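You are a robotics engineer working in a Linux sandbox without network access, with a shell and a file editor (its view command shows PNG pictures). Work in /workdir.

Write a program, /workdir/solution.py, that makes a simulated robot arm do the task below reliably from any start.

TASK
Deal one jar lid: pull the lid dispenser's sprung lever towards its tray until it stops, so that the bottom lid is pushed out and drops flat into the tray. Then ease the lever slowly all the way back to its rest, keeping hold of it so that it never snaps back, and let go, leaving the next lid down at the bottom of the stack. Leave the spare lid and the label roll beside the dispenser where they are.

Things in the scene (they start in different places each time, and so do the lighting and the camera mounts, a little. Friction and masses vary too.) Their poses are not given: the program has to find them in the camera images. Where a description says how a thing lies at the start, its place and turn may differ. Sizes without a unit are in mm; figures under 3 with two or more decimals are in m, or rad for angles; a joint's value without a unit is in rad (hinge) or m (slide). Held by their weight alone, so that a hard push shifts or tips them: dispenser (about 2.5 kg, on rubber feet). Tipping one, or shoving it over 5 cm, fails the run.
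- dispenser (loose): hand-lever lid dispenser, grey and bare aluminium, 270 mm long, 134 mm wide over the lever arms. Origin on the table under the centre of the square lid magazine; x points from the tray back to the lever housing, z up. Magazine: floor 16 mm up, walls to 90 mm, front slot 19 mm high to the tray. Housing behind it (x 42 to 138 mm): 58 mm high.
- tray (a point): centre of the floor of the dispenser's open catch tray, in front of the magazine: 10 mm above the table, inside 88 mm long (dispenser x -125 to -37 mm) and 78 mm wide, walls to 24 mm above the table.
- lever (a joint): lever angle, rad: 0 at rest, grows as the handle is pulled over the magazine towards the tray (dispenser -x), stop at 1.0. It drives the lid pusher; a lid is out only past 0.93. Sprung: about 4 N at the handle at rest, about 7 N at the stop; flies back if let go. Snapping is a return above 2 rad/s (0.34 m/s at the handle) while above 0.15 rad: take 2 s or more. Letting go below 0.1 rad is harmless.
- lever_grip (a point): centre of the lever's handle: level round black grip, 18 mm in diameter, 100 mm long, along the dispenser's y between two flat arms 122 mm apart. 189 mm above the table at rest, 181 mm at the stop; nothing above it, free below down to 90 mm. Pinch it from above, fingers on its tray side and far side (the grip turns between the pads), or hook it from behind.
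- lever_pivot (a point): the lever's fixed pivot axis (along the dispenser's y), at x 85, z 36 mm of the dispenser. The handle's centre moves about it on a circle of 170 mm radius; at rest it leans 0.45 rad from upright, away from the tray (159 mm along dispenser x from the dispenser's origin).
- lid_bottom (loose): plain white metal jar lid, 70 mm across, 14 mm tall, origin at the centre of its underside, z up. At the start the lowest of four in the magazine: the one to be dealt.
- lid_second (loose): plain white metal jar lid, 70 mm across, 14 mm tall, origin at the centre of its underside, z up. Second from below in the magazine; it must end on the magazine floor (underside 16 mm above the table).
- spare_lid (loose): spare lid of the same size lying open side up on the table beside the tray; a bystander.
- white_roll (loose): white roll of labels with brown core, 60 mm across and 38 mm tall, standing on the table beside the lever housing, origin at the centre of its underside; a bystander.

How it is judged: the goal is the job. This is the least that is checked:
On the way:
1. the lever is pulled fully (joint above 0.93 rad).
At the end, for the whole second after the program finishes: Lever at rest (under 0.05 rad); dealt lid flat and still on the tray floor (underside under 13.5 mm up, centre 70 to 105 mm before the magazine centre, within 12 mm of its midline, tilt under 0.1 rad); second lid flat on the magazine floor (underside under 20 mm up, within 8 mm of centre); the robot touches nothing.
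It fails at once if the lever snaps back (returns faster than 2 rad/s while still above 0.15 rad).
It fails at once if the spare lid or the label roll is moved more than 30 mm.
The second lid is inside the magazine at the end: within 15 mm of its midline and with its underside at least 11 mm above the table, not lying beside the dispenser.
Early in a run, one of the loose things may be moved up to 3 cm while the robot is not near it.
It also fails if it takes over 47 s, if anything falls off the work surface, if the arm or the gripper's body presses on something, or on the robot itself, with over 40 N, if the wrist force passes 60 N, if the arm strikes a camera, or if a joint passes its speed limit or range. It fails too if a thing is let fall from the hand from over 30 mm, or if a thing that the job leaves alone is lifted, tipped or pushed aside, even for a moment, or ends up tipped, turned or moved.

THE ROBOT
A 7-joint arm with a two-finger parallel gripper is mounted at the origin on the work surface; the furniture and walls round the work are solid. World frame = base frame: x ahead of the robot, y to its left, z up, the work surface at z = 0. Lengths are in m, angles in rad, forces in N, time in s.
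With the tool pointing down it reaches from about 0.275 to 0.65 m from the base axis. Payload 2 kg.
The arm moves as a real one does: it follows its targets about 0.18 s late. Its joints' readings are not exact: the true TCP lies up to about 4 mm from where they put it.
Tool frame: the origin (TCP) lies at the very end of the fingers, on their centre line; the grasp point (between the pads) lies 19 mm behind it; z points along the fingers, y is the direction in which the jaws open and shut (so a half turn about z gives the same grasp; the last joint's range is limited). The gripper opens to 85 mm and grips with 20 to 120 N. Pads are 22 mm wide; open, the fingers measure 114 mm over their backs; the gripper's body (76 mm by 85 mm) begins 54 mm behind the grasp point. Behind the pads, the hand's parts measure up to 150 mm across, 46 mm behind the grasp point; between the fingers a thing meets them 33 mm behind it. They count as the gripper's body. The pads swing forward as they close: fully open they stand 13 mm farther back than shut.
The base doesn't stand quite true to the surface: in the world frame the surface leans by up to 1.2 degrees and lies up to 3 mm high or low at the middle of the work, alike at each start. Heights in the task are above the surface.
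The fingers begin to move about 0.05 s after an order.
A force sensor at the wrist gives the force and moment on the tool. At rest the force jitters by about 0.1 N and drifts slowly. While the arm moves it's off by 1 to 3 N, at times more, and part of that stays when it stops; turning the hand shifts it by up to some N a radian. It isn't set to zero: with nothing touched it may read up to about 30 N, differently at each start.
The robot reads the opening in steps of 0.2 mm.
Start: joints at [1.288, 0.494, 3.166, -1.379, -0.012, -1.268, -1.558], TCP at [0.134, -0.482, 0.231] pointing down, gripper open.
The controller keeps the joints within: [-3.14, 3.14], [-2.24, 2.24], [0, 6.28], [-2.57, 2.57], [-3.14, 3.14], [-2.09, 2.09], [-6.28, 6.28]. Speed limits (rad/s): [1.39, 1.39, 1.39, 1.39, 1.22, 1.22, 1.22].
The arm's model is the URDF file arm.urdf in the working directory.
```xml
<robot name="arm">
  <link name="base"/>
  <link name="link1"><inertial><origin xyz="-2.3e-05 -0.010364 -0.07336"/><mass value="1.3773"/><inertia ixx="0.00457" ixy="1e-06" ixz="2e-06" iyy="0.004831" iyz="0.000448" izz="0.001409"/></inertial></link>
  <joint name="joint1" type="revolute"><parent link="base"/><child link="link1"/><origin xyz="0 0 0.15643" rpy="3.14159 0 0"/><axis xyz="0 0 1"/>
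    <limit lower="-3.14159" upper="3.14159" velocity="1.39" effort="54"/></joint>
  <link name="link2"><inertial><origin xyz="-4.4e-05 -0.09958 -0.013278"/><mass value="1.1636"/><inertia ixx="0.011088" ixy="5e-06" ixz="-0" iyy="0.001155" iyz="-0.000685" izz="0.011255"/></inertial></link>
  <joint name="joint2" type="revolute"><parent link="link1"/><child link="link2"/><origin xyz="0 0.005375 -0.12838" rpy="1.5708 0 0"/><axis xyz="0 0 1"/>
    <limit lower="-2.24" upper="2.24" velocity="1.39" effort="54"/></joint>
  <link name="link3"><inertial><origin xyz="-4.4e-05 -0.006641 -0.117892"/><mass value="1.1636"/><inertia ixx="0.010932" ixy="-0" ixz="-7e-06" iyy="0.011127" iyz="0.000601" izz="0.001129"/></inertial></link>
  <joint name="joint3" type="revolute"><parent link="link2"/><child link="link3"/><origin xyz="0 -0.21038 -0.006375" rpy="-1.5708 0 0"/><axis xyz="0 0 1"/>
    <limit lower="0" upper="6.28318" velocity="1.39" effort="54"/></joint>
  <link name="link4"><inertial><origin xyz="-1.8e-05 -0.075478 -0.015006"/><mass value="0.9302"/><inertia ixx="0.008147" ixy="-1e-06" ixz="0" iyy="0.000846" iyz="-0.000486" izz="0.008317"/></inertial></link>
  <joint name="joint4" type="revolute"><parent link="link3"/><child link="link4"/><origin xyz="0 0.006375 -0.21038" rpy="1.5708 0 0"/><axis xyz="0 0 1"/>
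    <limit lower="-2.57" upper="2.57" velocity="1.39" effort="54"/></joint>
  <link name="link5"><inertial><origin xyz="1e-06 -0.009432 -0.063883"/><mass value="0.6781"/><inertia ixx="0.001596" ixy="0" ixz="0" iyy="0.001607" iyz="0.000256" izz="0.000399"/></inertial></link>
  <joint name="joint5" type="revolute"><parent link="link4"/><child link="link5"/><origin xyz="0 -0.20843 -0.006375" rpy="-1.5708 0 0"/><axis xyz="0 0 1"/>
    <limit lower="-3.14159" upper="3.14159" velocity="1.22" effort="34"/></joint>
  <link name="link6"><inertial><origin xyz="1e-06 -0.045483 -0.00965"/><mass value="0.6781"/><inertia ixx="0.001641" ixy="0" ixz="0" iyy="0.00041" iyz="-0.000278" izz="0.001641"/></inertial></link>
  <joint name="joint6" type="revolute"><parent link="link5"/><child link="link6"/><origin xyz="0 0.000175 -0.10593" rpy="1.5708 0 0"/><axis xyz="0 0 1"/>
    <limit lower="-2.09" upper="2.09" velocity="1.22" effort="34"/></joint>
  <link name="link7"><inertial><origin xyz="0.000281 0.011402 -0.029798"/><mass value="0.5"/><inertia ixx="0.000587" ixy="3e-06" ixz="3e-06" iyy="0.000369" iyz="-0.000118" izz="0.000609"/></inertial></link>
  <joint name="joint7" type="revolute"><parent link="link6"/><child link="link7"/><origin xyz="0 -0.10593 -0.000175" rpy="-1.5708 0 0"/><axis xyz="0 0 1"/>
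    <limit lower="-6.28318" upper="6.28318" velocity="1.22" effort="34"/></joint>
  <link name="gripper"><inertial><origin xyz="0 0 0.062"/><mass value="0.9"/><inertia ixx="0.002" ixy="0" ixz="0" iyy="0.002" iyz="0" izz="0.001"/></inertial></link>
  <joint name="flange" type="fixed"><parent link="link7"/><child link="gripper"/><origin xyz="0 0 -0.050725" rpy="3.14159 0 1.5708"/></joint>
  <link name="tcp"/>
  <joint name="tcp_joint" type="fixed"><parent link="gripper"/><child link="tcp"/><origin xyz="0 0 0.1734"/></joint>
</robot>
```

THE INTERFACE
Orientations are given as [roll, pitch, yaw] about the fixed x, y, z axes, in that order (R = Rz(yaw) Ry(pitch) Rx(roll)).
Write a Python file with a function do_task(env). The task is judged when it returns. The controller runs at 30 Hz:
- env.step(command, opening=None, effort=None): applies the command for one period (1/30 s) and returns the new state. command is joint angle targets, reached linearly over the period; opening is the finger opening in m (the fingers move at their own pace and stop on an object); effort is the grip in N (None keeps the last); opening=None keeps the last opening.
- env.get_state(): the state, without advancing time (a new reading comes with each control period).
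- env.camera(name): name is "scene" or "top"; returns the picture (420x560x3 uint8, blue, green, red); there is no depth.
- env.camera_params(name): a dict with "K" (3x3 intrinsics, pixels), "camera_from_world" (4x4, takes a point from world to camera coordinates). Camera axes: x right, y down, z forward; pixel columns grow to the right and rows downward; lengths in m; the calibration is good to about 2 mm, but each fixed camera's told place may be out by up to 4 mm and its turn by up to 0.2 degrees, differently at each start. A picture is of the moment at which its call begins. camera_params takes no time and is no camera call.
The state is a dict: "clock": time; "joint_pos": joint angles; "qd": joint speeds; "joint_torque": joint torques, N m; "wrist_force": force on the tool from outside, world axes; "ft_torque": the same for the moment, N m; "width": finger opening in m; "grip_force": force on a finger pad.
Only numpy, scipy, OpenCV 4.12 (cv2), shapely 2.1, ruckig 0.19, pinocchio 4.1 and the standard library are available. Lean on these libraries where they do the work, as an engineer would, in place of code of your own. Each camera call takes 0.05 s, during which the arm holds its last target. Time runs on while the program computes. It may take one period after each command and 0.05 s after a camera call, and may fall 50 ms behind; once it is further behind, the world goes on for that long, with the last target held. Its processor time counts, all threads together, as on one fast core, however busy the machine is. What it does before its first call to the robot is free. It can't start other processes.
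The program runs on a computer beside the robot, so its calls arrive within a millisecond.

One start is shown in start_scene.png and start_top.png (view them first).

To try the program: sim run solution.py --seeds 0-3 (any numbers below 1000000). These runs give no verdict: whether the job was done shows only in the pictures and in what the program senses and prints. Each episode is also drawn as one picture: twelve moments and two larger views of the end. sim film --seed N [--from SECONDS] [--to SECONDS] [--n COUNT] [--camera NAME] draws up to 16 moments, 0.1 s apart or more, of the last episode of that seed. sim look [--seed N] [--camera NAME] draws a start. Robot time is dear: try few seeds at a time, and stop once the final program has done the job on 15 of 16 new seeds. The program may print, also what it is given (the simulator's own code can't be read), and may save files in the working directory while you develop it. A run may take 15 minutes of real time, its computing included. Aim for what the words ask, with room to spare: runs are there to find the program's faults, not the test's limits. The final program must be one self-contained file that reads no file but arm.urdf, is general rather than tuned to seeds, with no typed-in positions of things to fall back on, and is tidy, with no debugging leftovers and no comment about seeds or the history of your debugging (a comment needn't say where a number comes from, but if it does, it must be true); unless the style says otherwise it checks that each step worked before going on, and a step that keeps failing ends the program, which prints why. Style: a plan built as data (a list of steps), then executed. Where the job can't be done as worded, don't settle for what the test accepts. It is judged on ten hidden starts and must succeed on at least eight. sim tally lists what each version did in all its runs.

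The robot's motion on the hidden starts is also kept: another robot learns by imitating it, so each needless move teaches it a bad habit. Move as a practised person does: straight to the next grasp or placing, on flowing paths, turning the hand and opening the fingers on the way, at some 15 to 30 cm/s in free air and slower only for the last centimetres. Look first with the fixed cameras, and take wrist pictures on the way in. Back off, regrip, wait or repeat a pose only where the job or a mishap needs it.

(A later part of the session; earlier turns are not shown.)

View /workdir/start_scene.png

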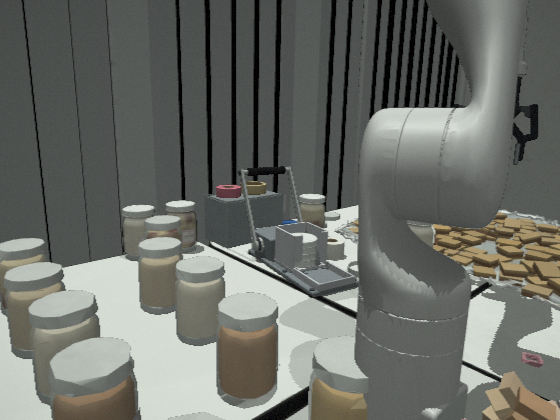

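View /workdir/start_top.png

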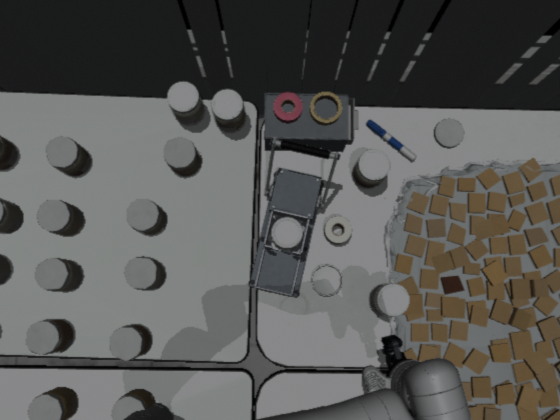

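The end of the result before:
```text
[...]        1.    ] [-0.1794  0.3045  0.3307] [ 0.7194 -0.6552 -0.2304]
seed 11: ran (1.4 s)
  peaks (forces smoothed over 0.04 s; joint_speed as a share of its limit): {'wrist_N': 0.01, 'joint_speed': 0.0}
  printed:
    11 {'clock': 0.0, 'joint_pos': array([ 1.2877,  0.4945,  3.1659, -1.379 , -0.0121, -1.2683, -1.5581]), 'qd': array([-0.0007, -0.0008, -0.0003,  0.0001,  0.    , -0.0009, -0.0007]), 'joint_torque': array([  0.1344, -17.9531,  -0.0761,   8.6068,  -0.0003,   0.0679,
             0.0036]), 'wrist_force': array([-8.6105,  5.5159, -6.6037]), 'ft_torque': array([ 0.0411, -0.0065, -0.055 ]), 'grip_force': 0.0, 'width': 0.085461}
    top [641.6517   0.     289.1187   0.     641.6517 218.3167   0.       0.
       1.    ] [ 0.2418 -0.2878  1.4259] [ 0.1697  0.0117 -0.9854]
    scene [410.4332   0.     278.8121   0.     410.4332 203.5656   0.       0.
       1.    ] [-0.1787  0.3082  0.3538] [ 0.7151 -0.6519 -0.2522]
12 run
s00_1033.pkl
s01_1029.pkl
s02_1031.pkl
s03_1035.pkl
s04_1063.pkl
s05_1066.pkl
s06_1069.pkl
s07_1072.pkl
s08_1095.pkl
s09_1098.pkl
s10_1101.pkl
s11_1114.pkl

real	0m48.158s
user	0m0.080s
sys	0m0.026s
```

```bash
cd /workdir; python -c "
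import cv2,glob,pickle,numpy as np
D=[pickle.load(open(f,'rb')) for f in sorted(glob.glob('data/s*.pkl'))]
for n,(a,b,c,d) in [('top',(80,340,180,420)),('scene',(120,340,160,400))]:
    t=[cv2.resize(x[n][a:b,c:d],None,fx=2,fy=2,interpolation=cv2.INTER_CUBIC) for x in D]
    cv2.imwrite(f'/tmp/{n}_m.png',np.vstack([np.hstack(t[i:i+4]) for i in (0,4,8)]))
print(D[0]['top_p'])
"
```

View /tmp/top_m.png

View /tmp/scene_m.png

```text
{'K': array([[641.65165342,   0.        , 289.11865192],
       [  0.        , 641.65165342, 218.31674019],
       [  0.        ,   0.        ,   1.        ]]), 'camera_from_world': array([[-0.01244369, -0.99978827, -0.01638832, -0.26569266],
       [-0.99077564,  0.01453998, -0.13473018,  0.46142704],
       [ 0.13493994,  0.01456061, -0.99074679,  1.4059766 ],
       [ 0.        ,  0.        ,  0.        ,  1.        ]])}
```

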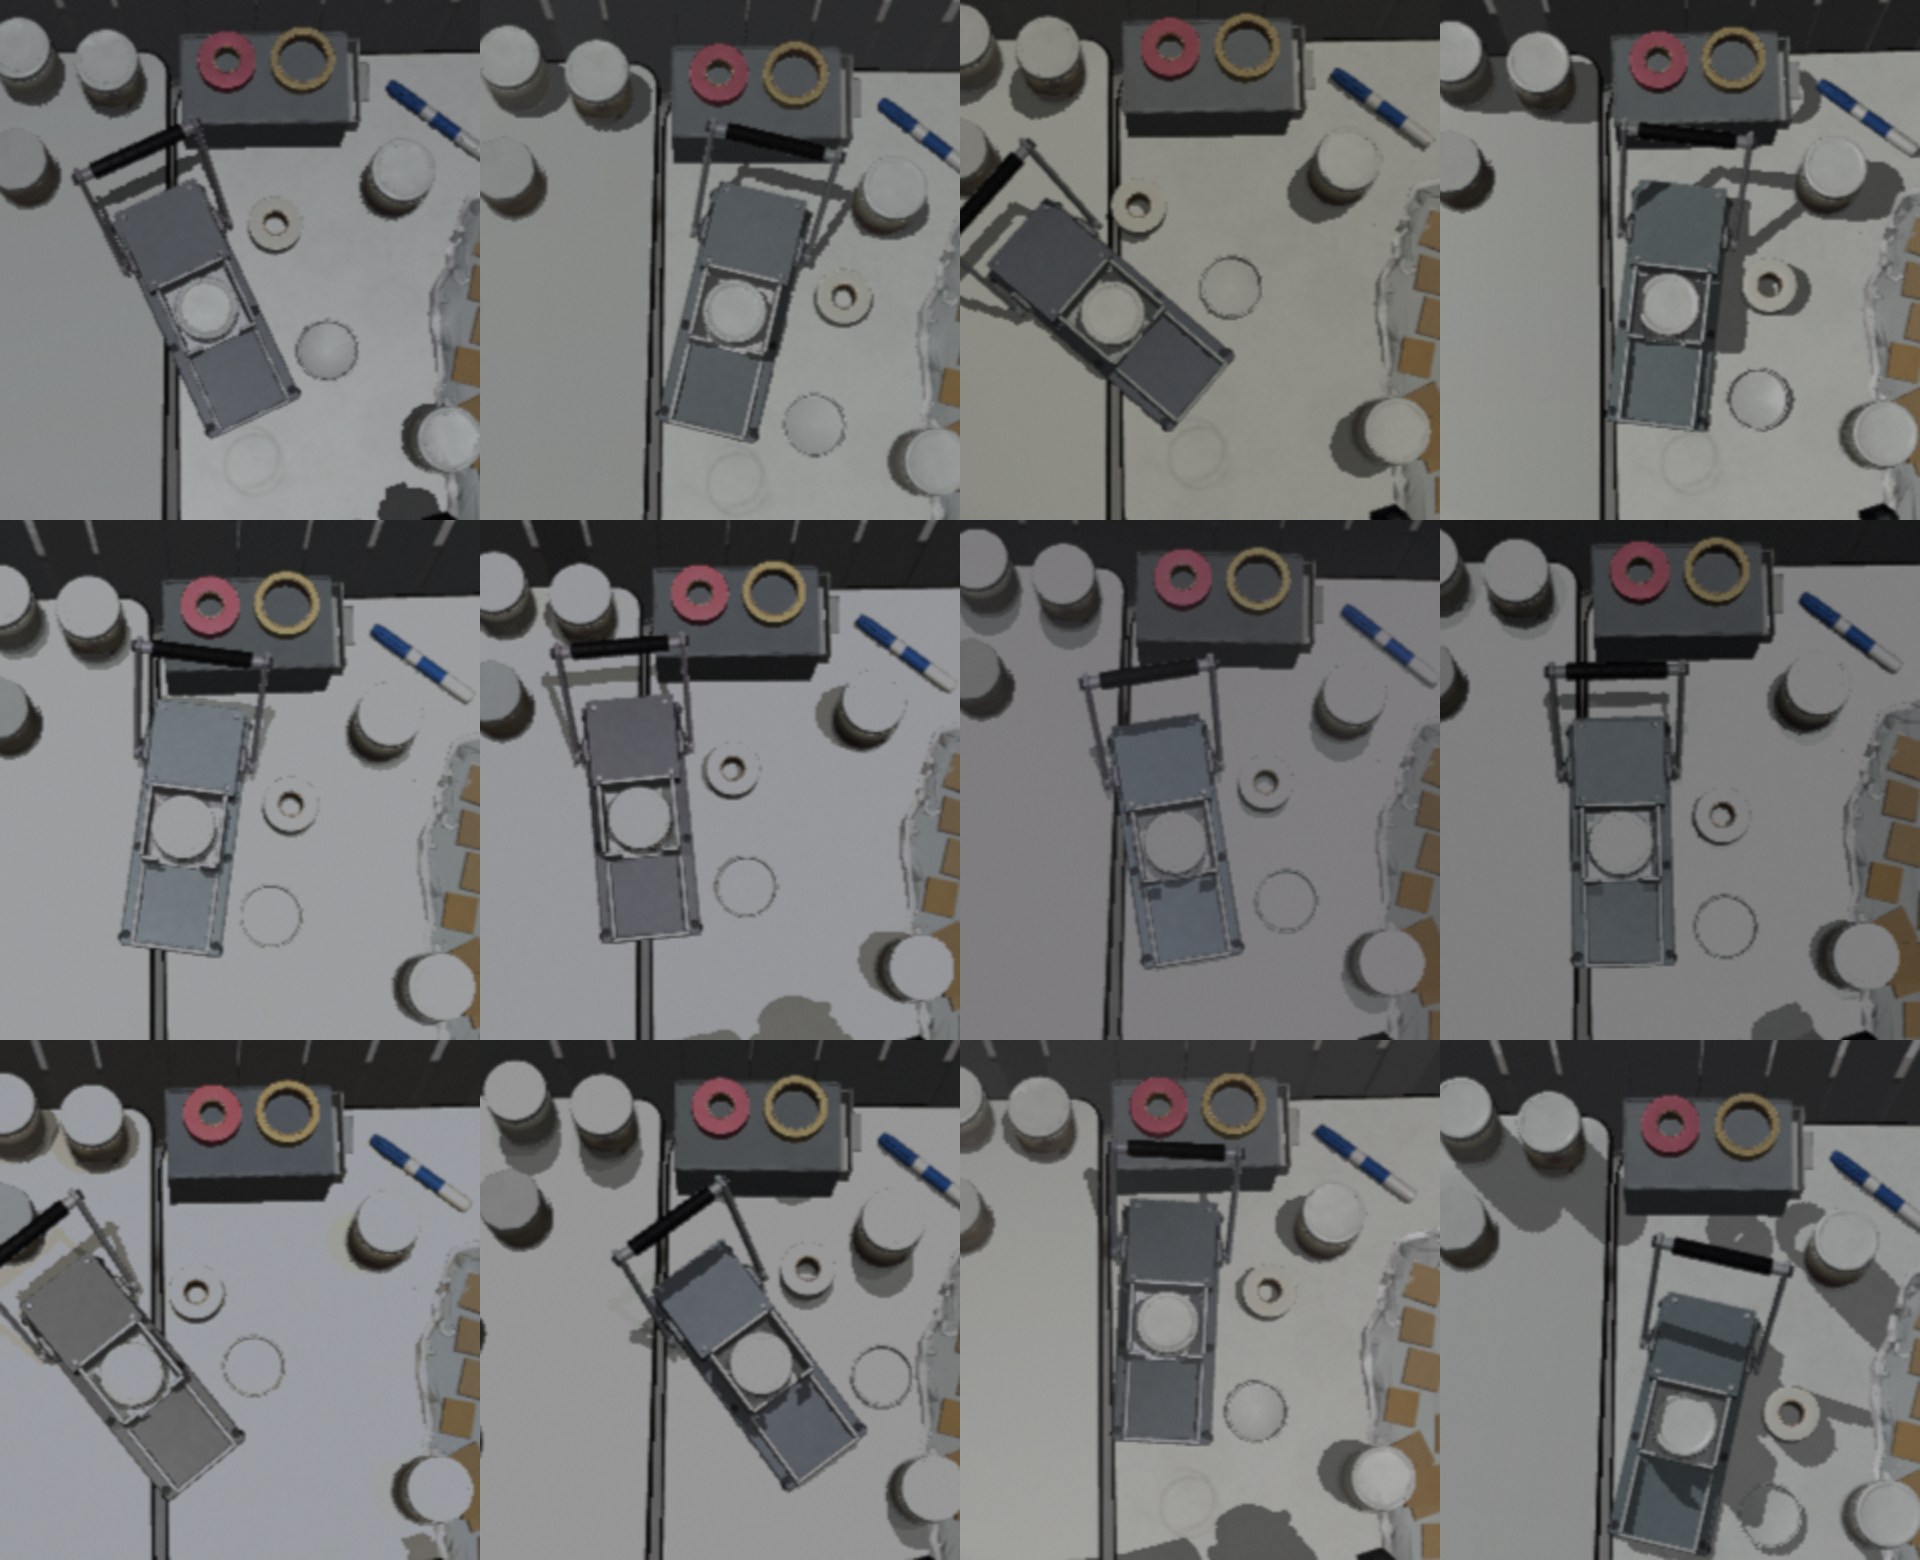

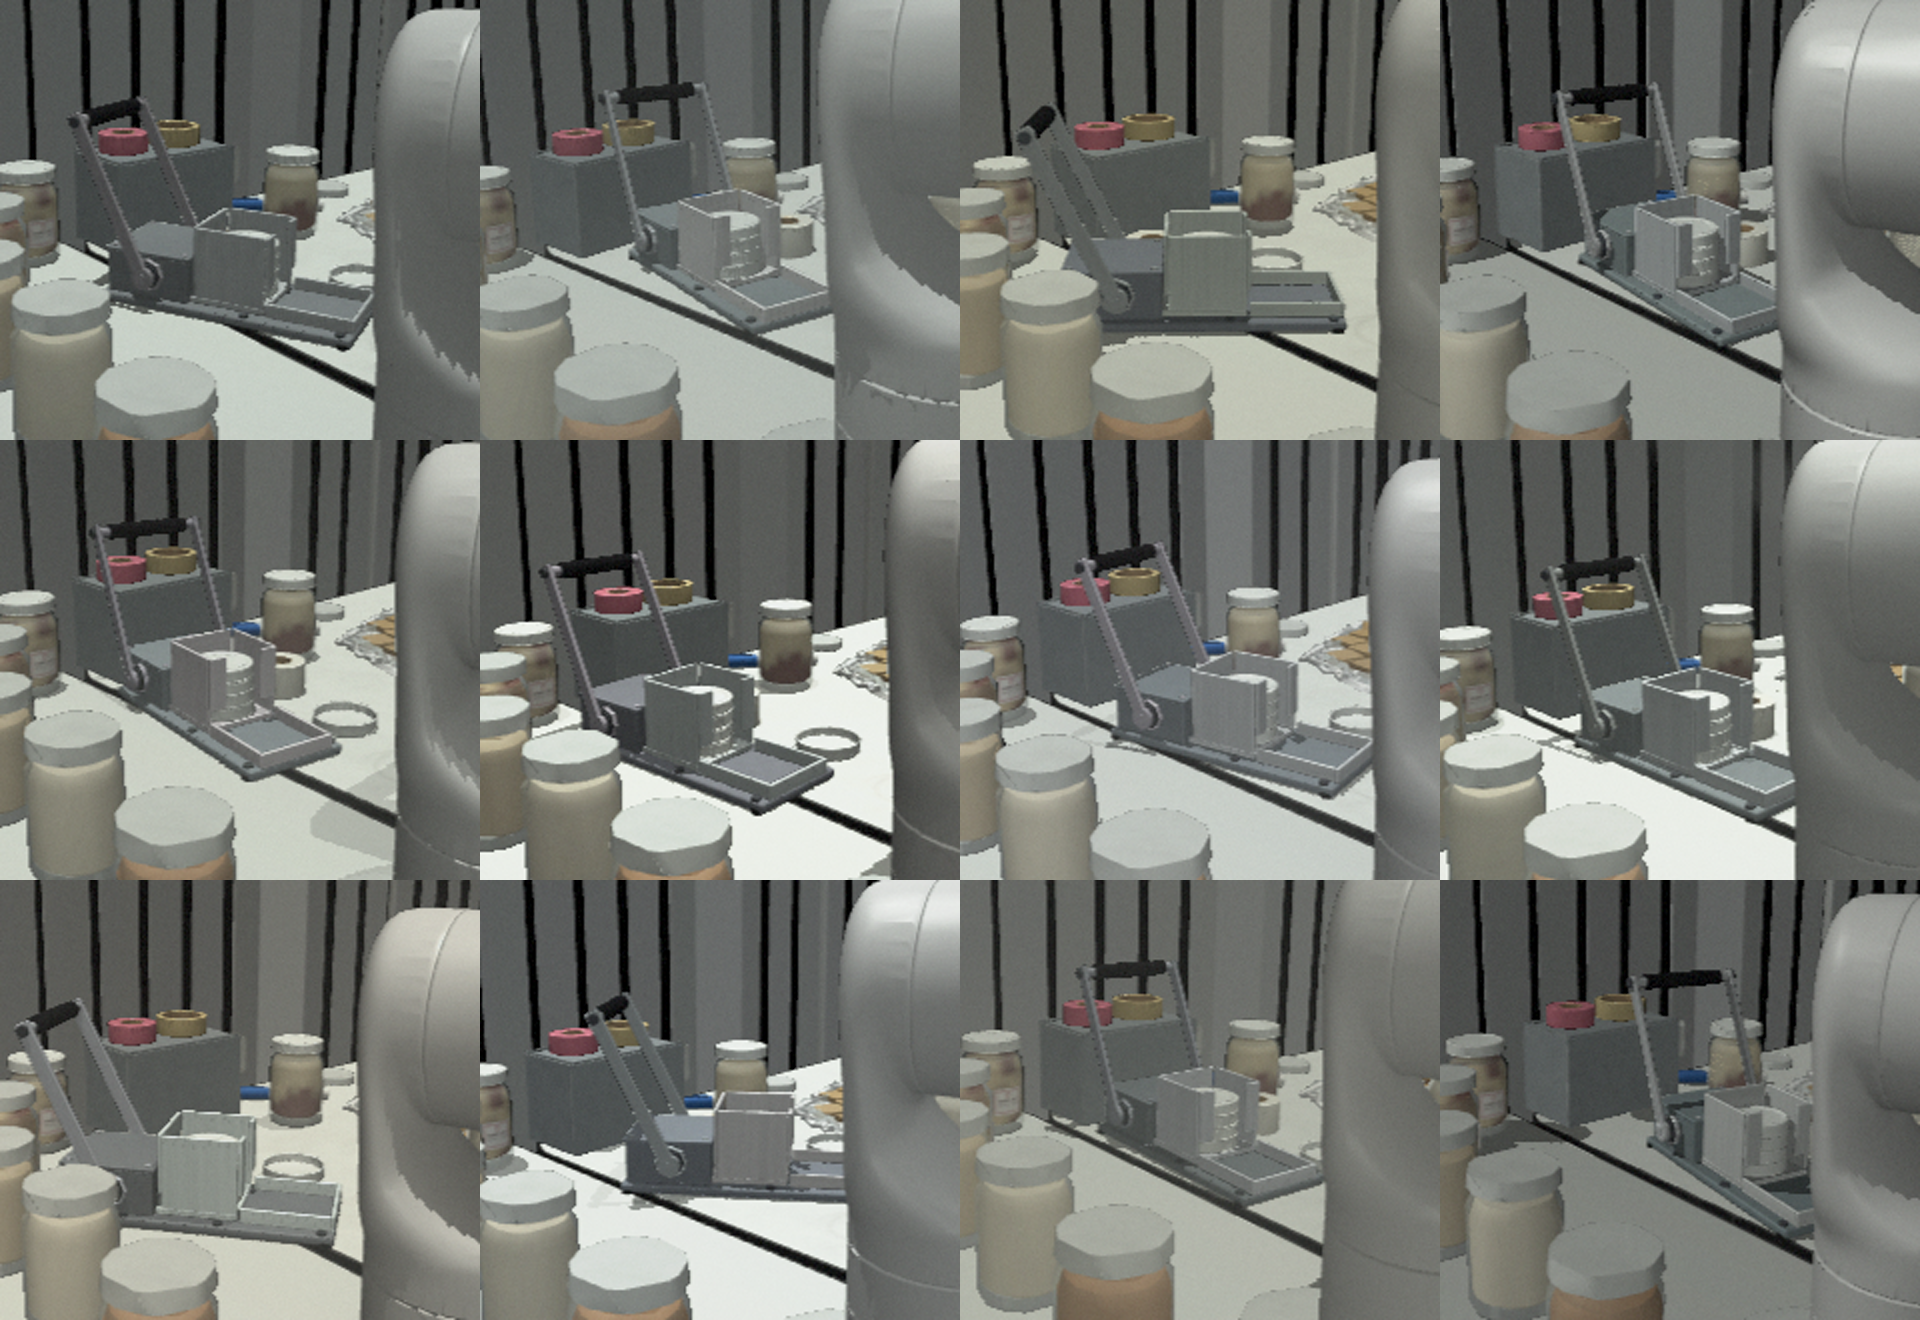

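```bash
cd /workdir; mkdir -p dev; cat > dev/rect.py <<'E'
import cv2,glob,pickle,numpy as np
D=[pickle.load(open(f,'rb')) for f in sorted(glob.glob('data/s*.pkl'))]
def back(p,uv,z):
    T=np.linalg.inv(p['camera_from_world']); d=T[:3,:3]@np.linalg.solve(p['K'],[*uv,1]); return T[:3,3]+d*(z-T[2,3])/d[2]
def proj(p,X):
    c=X@p['camera_from_world'][:3,:3].T+p['camera_from_world'][:3,3]; c=c@p['K'].T; return c[...,:2]/c[...,2:]
if __name__=='__main__':
  # lid centre and grip centre, read off the mosaic
  for k,lid,grip in [(7,(1619-1440,843-520),(1617-1440,670-520)),(2,(1113-960,312),(992-960,182))]:
    d=D[k];p=d['top_p']
    f=lambda a:(180+(a[0]+.5)/2-.5,80+(a[1]+.5)/2-.5)
    a=back(p,f(lid),.072);b=back(p,f(grip),.189);print(a,b,np.linalg.norm((b-a)[:2]))
    yaw=np.arctan2(*(b-a)[1::-1]);c,s=np.cos(yaw),np.sin(yaw)
    out=[]
    for z in (.01,.024,.058,.09):
        X,Y=np.meshgrid(np.arange(-160,200,.25)/1e3,np.arange(80,-80,-.25)/1e3)
        W=np.stack([a[0]+c*X-s*Y,a[1]+s*X+c*Y,0*X+z],-1)
        uv=proj(p,W).astype('f')
        im=cv2.convertScaleAbs(cv2.remap(d['top'],uv[...,0],uv[...,1],cv2.INTER_CUBIC),alpha=1.7)
        for x in range(-160,200,20):
            cv2.line(im,((x+160)*4,0),((x+160)*4,15),(0,0,255));cv2.putText(im,str(x),((x+160)*4,28),0,.4,(0,0,255))
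        for y in range(-80,80,10):
            cv2.line(im,(0,(80-y)*4),(15,(80-y)*4),(0,0,255));cv2.putText(im,str(y),(18,(80-y)*4),0,.4,(0,0,255))
        out.append(im)
    cv2.imwrite(f'/tmp/r{k}.png',np.vstack([out[1],out[2],out[3]]))
  cv2.imwrite('/tmp/sz.png',np.vstack([np.hstack([cv2.resize(D[k]['scene'][160:320,165:365],None,fx=5,fy=5,interpolation=cv2.INTER_CUBIC) for k in r]) for r in [(2,5),(8,4)]]))
E
python dev/rect.py
```

View /tmp/r7.png

View /tmp/sz.png

```text
[ 0.39953341 -0.25502651  0.072     ] [ 0.55908766 -0.25696087  0.189     ] 0.15956596889828986
[ 0.4028145  -0.21094057  0.072     ] [ 0.52177794 -0.0998907   0.189     ] 0.16274020166292766
```

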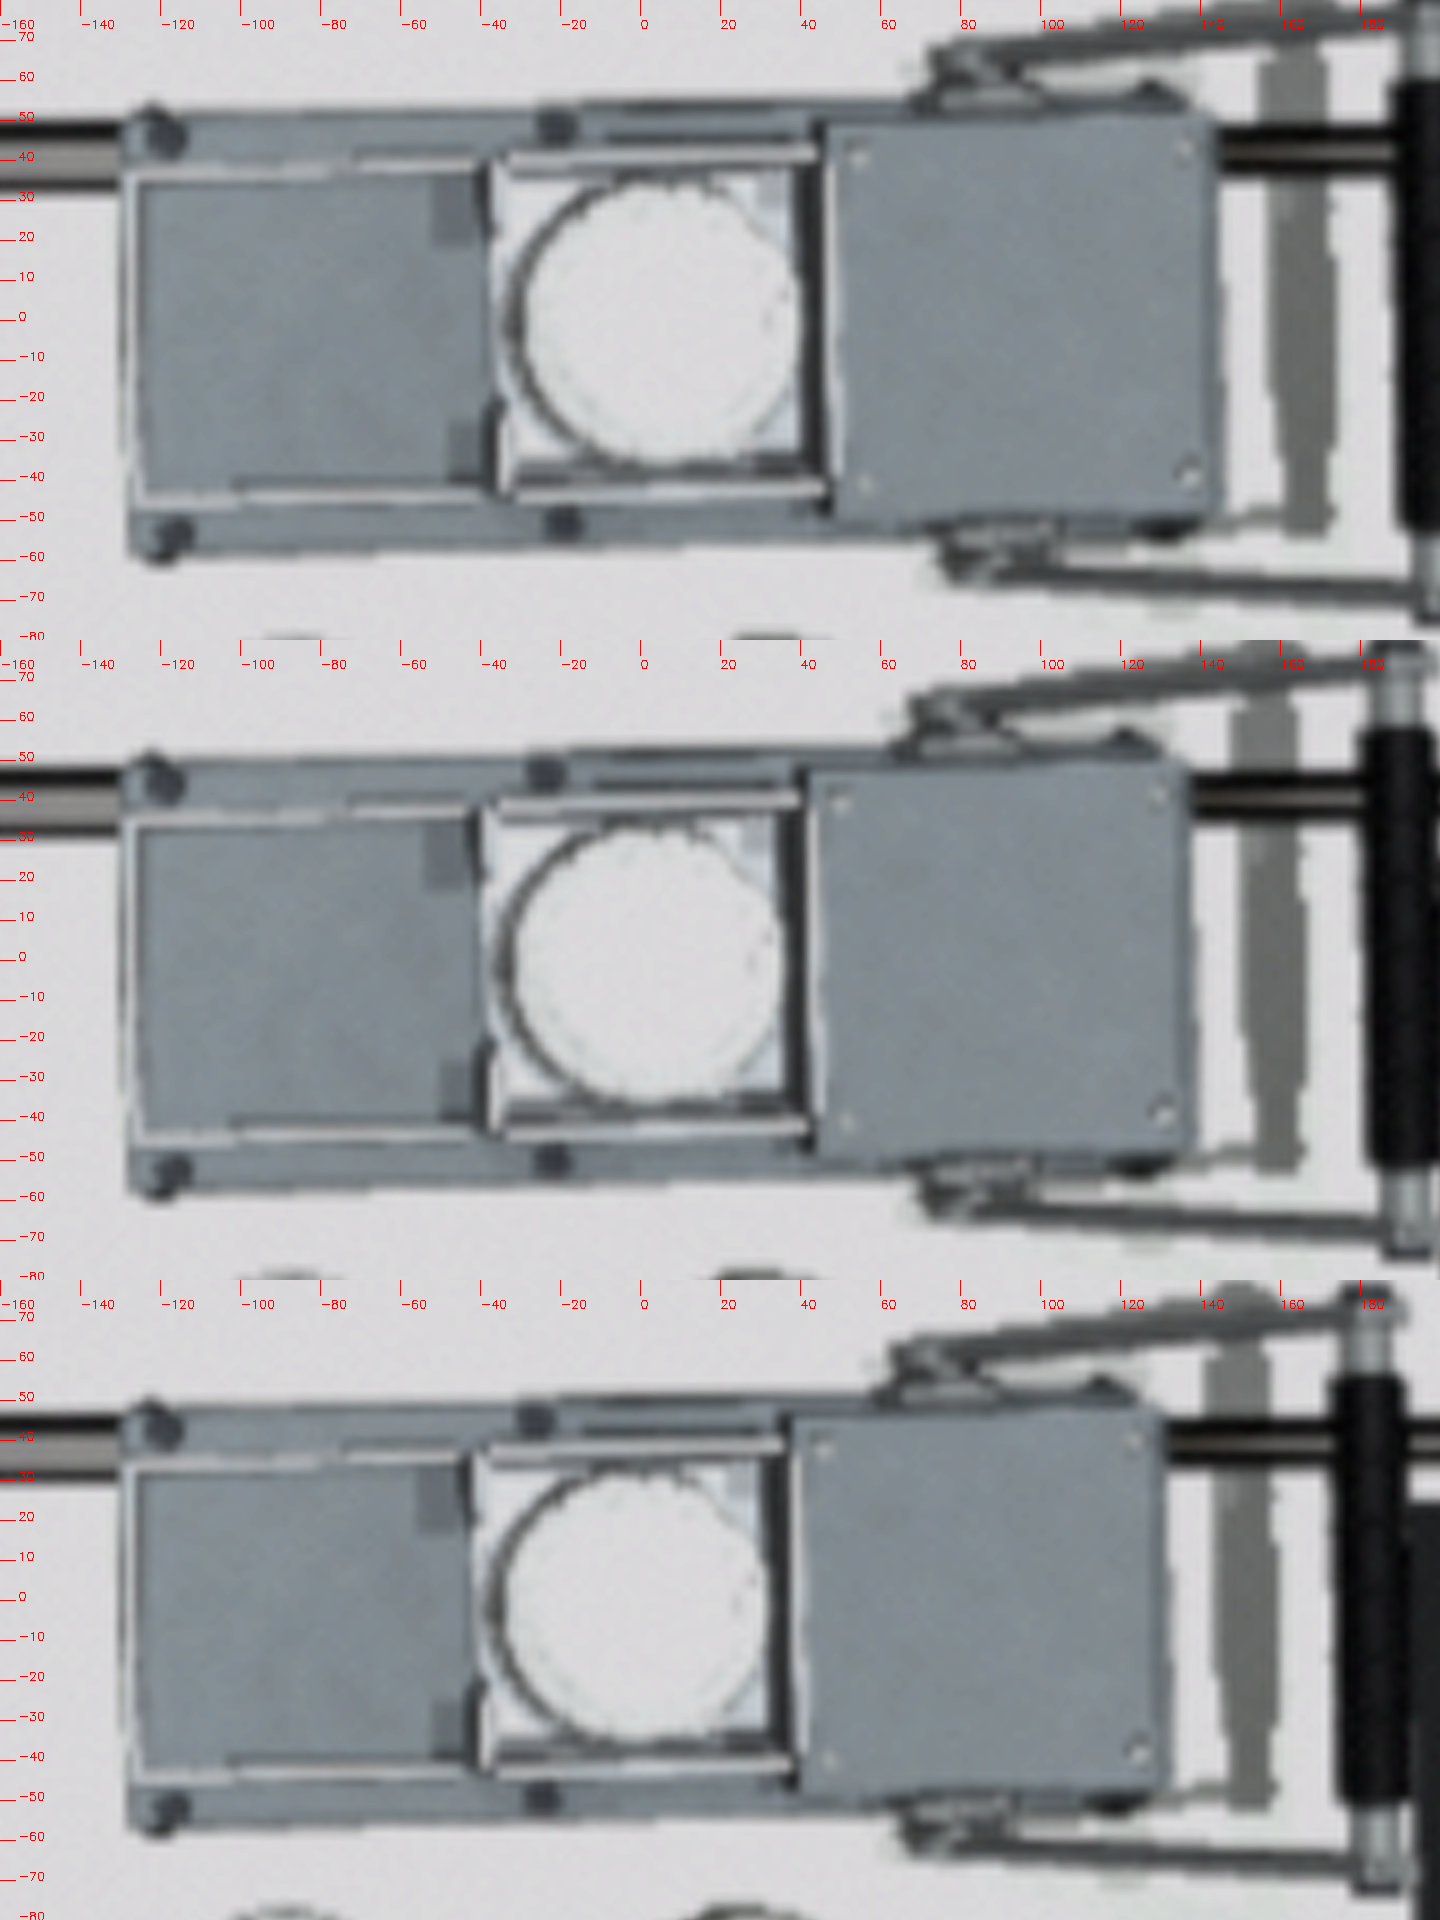

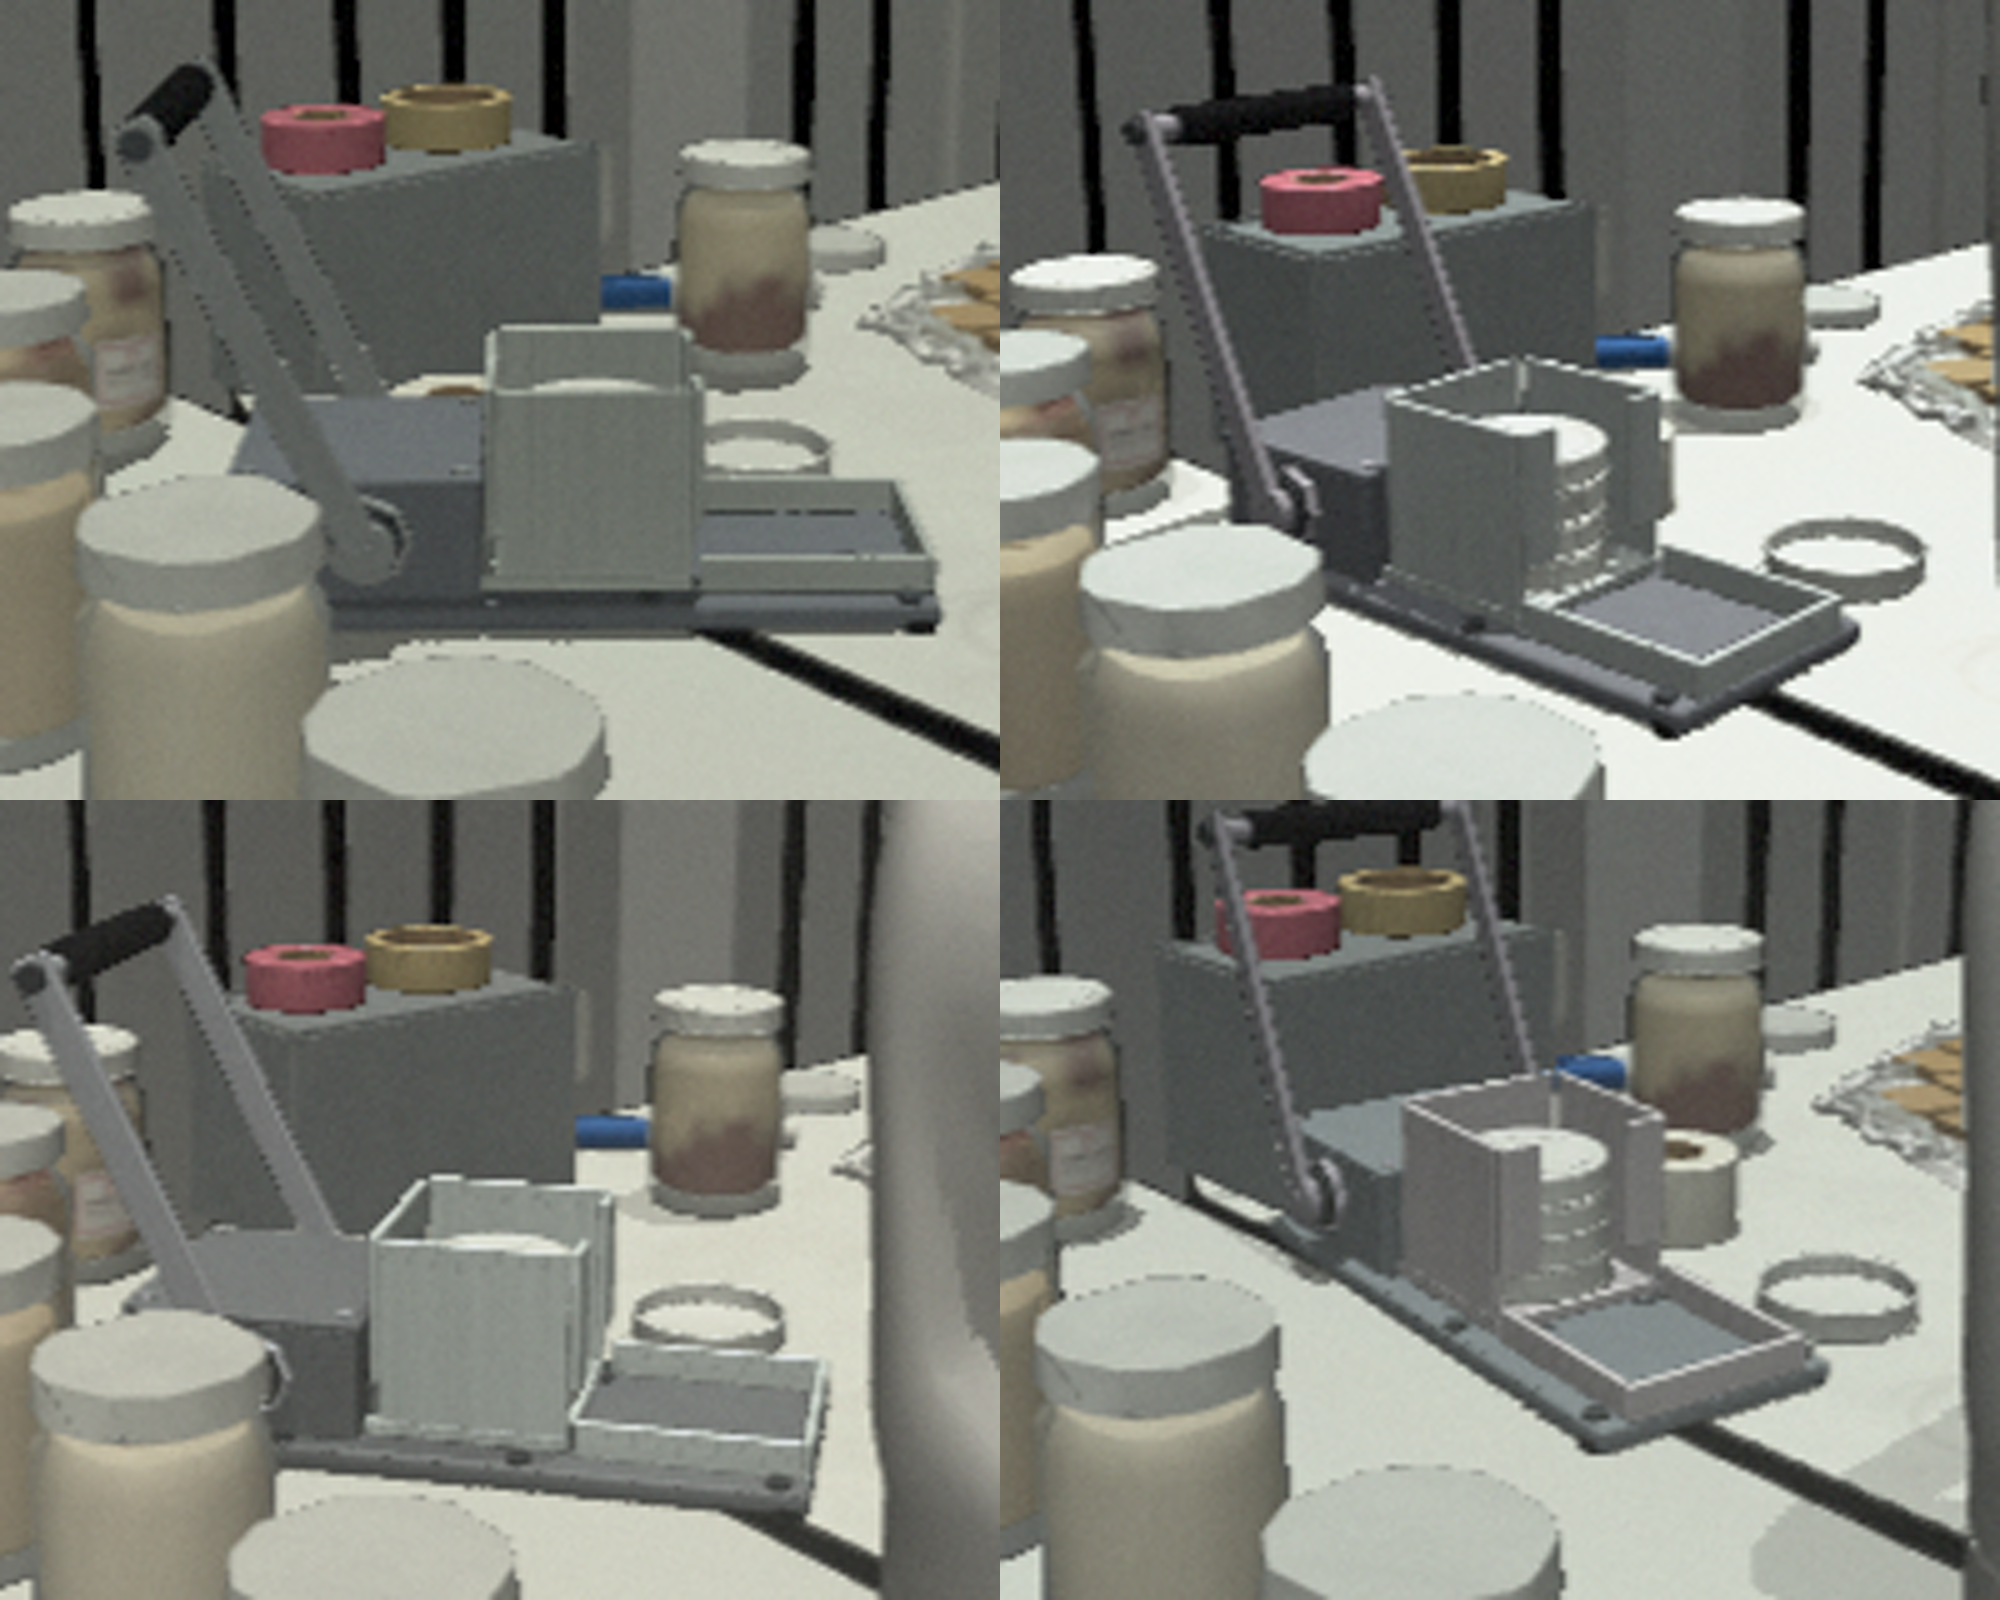

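```bash
cd /workdir; cat > dev/vis.py <<'E'
import cv2
import numpy as np
from scipy.spatial.transform import Rotation

PIVOT = np.array([0.085, 0.0, 0.036])
LEVER_RADIUS = 0.170
REST_LEAN = 0.45
GRIP_RADIUS = 0.009

def lever_axes(angle):
    lean = REST_LEAN - angle
    return (np.array([np.sin(lean), 0.0, np.cos(lean)]), np.array([-np.cos(lean), 0.0, np.sin(lean)]))
GRIP_AT_REST = PIVOT + LEVER_RADIUS * lever_axes(0.0)[0]

RIM, EDGE, GRIP = range(3)
GX, _, GZ = GRIP_AT_REST * 1e3
# kind, cameras, from, to (mm); an EDGE has the dark side on its left seen from above
LINES = [
    (GRIP, "top scene", (GX, -48, GZ), (GX, 48, GZ)),
    (RIM, "top scene", (-122, 40, 24), (-48, 40, 24)),
    (RIM, "top scene", (-122, -40, 24), (-48, -40, 24)),
    (RIM, "scene", (-126, -36, 24), (-126, 36, 24)),
    (RIM, "top scene", (-35, 39.5, 90), (35, 39.5, 90)),
    (RIM, "top scene", (-35, -39.5, 90), (35, -39.5, 90)),
    (RIM, "top scene", (39.5, -35, 90), (39.5, 35, 90)),
    (EDGE, "top", (-112, -54, 8), (55, -54, 8)),
    (EDGE, "top", (55, 54, 8), (-112, 54, 8)),
    (EDGE, "top", (138, -40, 58), (138, 40, 58)),
    (EDGE, "top", (-130, 45, 8), (-130, -45, 8)),
]

def sample_lines(camera, piece=0.024, n=6):
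    pts, kinds, ids = [], [], []
    for k,(kind, cams, a, b) in enumerate(LINES):
        if camera in cams:
            a, b = np.array(a) / 1e3, np.array(b) / 1e3
            m = round(np.linalg.norm(b - a) / piece)
            pts.append(np.linspace(a, b, m * n).reshape(m, n, 3)); kinds += [kind] * m; ids+=[k]*m
    return np.concatenate(pts), np.array(kinds), np.array(ids)

class View:
    def __init__(self, name, image, params):
        self.name=name
        self.P = np.asarray(params["K"]) @ np.asarray(params["camera_from_world"])[:3]
        self.f = params["K"][0][0]
        self.eye = np.linalg.inv(params["camera_from_world"])[:3, 3]
        self.img = np.log(cv2.cvtColor(image, cv2.COLOR_BGR2GRAY).astype(np.float32) + 12)
        self.pts, self.kinds, self.ids = sample_lines(name)
    def project(self, X):
        h = X @ self.P[:, :3].T + self.P[:, 3]
        return h[..., :2] / h[..., 2:]
    def read(self, uv):
        m = uv.astype(np.float32).reshape(-1, uv.shape[-2], 2)
        return cv2.remap(self.img, m, None, cv2.INTER_LINEAR, borderMode=cv2.BORDER_REPLICATE).reshape(uv.shape[:-1])
    def response(self, uv, normal, kinds, half):
        pass

def place(pose, pts):
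    R = Rotation.from_euler("zyx", pose[3:6]).as_matrix()
    return pts @ R.T + pose[:3]

def measure(view, pose, shift, reach):
    """For each piece of line: normal, offset to the best match, and strength."""
    X = place(pose, view.pts)
    uv = view.project(X) + shift
    t = uv[:, -1] - uv[:, 0]
    nrm = np.stack([t[:, 1], -t[:, 0]], -1) / np.linalg.norm(t, axis=1)[:, None]
    offs = np.arange(-reach, reach + .01, .25)
    def prof(d):
        o = offs[None, :] + np.broadcast_to(d, len(uv))[:, None]
        return view.read(uv[:, None] + o[:, :, None, None] * nrm[:, None, None]).mean(-1)
    half = GRIP_RADIUS * view.f / np.linalg.norm(X[:, 0] - view.eye, axis=1)
    k = view.kinds[:, None]
    c = prof(0.)
    rim = c - np.maximum(prof(1.5), prof(-1.5))*.5 - (prof(1.5)+prof(-1.5))*.25
    edge = prof(-.75) - prof(.75)
    grip = (prof(half + 1) - prof(half - 1) + prof(-half - 1) - prof(-half + 1)) / 2
    r = np.where(k == RIM, rim, np.where(k == EDGE, -edge, grip))
    j = r.argmax(1); i = np.arange(len(r)); jj = j.clip(1, len(offs) - 2)
    a, b, c = r[i, jj - 1], r[i, jj], r[i, jj + 1]
    off = offs[jj] + .25 * np.clip(.5 * (a - c) / np.minimum(a - 2 * b + c, -1e-9), -1, 1)
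    w = np.clip(b / .12, 0, 1) * (j == jj)
    return uv.mean(1) + off[:, None] * nrm, nrm, w
E
cat > dev/t1.py <<'E'
import sys;sys.path.insert(0,'dev')
from vis import *
from rect import D,back
from scipy.optimize import least_squares
import time
def search(v):
    res=.003
    xs=np.arange(.0,.9,res);ys=np.arange(-.8,.3,res)
    G=np.stack(np.meshgrid(xs,ys,indexing='ij'),-1)
    pl=v.read(v.project(np.concatenate([G,0*G[...,:1]+.072],-1)))
    r=np.hypot(*np.mgrid[-16:17,-16:17])*res
    inner=(r<.033).astype('f');outer=((r>.036)&(r<.046)).astype('f')
    s=cv2.filter2D(pl,-1,inner/inner.sum()-outer/outer.sum())
    pk=(s==cv2.dilate(s,np.ones((11,11))))
    o=np.argsort(-s[pk]);return G[pk][o],s[pk][o]
for k,d in enumerate(D):
    v=View('top',d['top'],d['top_p']);t=time.time();c,s=search(v)
    i=np.argmin(np.linalg.norm(c[:120]-[.4,-.25],axis=1));print(k,i,len(c),c[i],s[i],time.time()-t)
E
python dev/t1.py
```

```text
0 13 265 [ 0.42  -0.257] 0.43175557 0.05463004112243652
1 86 251 [ 0.459 -0.254] 0.14881347 0.03770756721496582
2 2 278 [ 0.402 -0.209] 0.67381823 0.03397655487060547
3 2 253 [ 0.426 -0.284] 0.6687597 0.03423929214477539
4 6 275 [ 0.447 -0.245] 0.43094134 0.03359627723693848
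5 76 260 [ 0.426 -0.299] 0.19829556 0.03973698616027832
6 13 276 [ 0.402 -0.278] 0.3654303 0.03554344177246094
7 12 281 [ 0.402 -0.257] 0.4377225 0.0365290641784668
8 82 276 [ 0.426 -0.278] 0.17938599 0.03435063362121582
9 12 272 [ 0.375 -0.248] 0.4242324 0.034703731536865234
10 5 250 [ 0.45  -0.281] 0.4561746 0.040361642837524414
11 66 279 [ 0.42  -0.251] 0.22919995 0.031897783279418945
```

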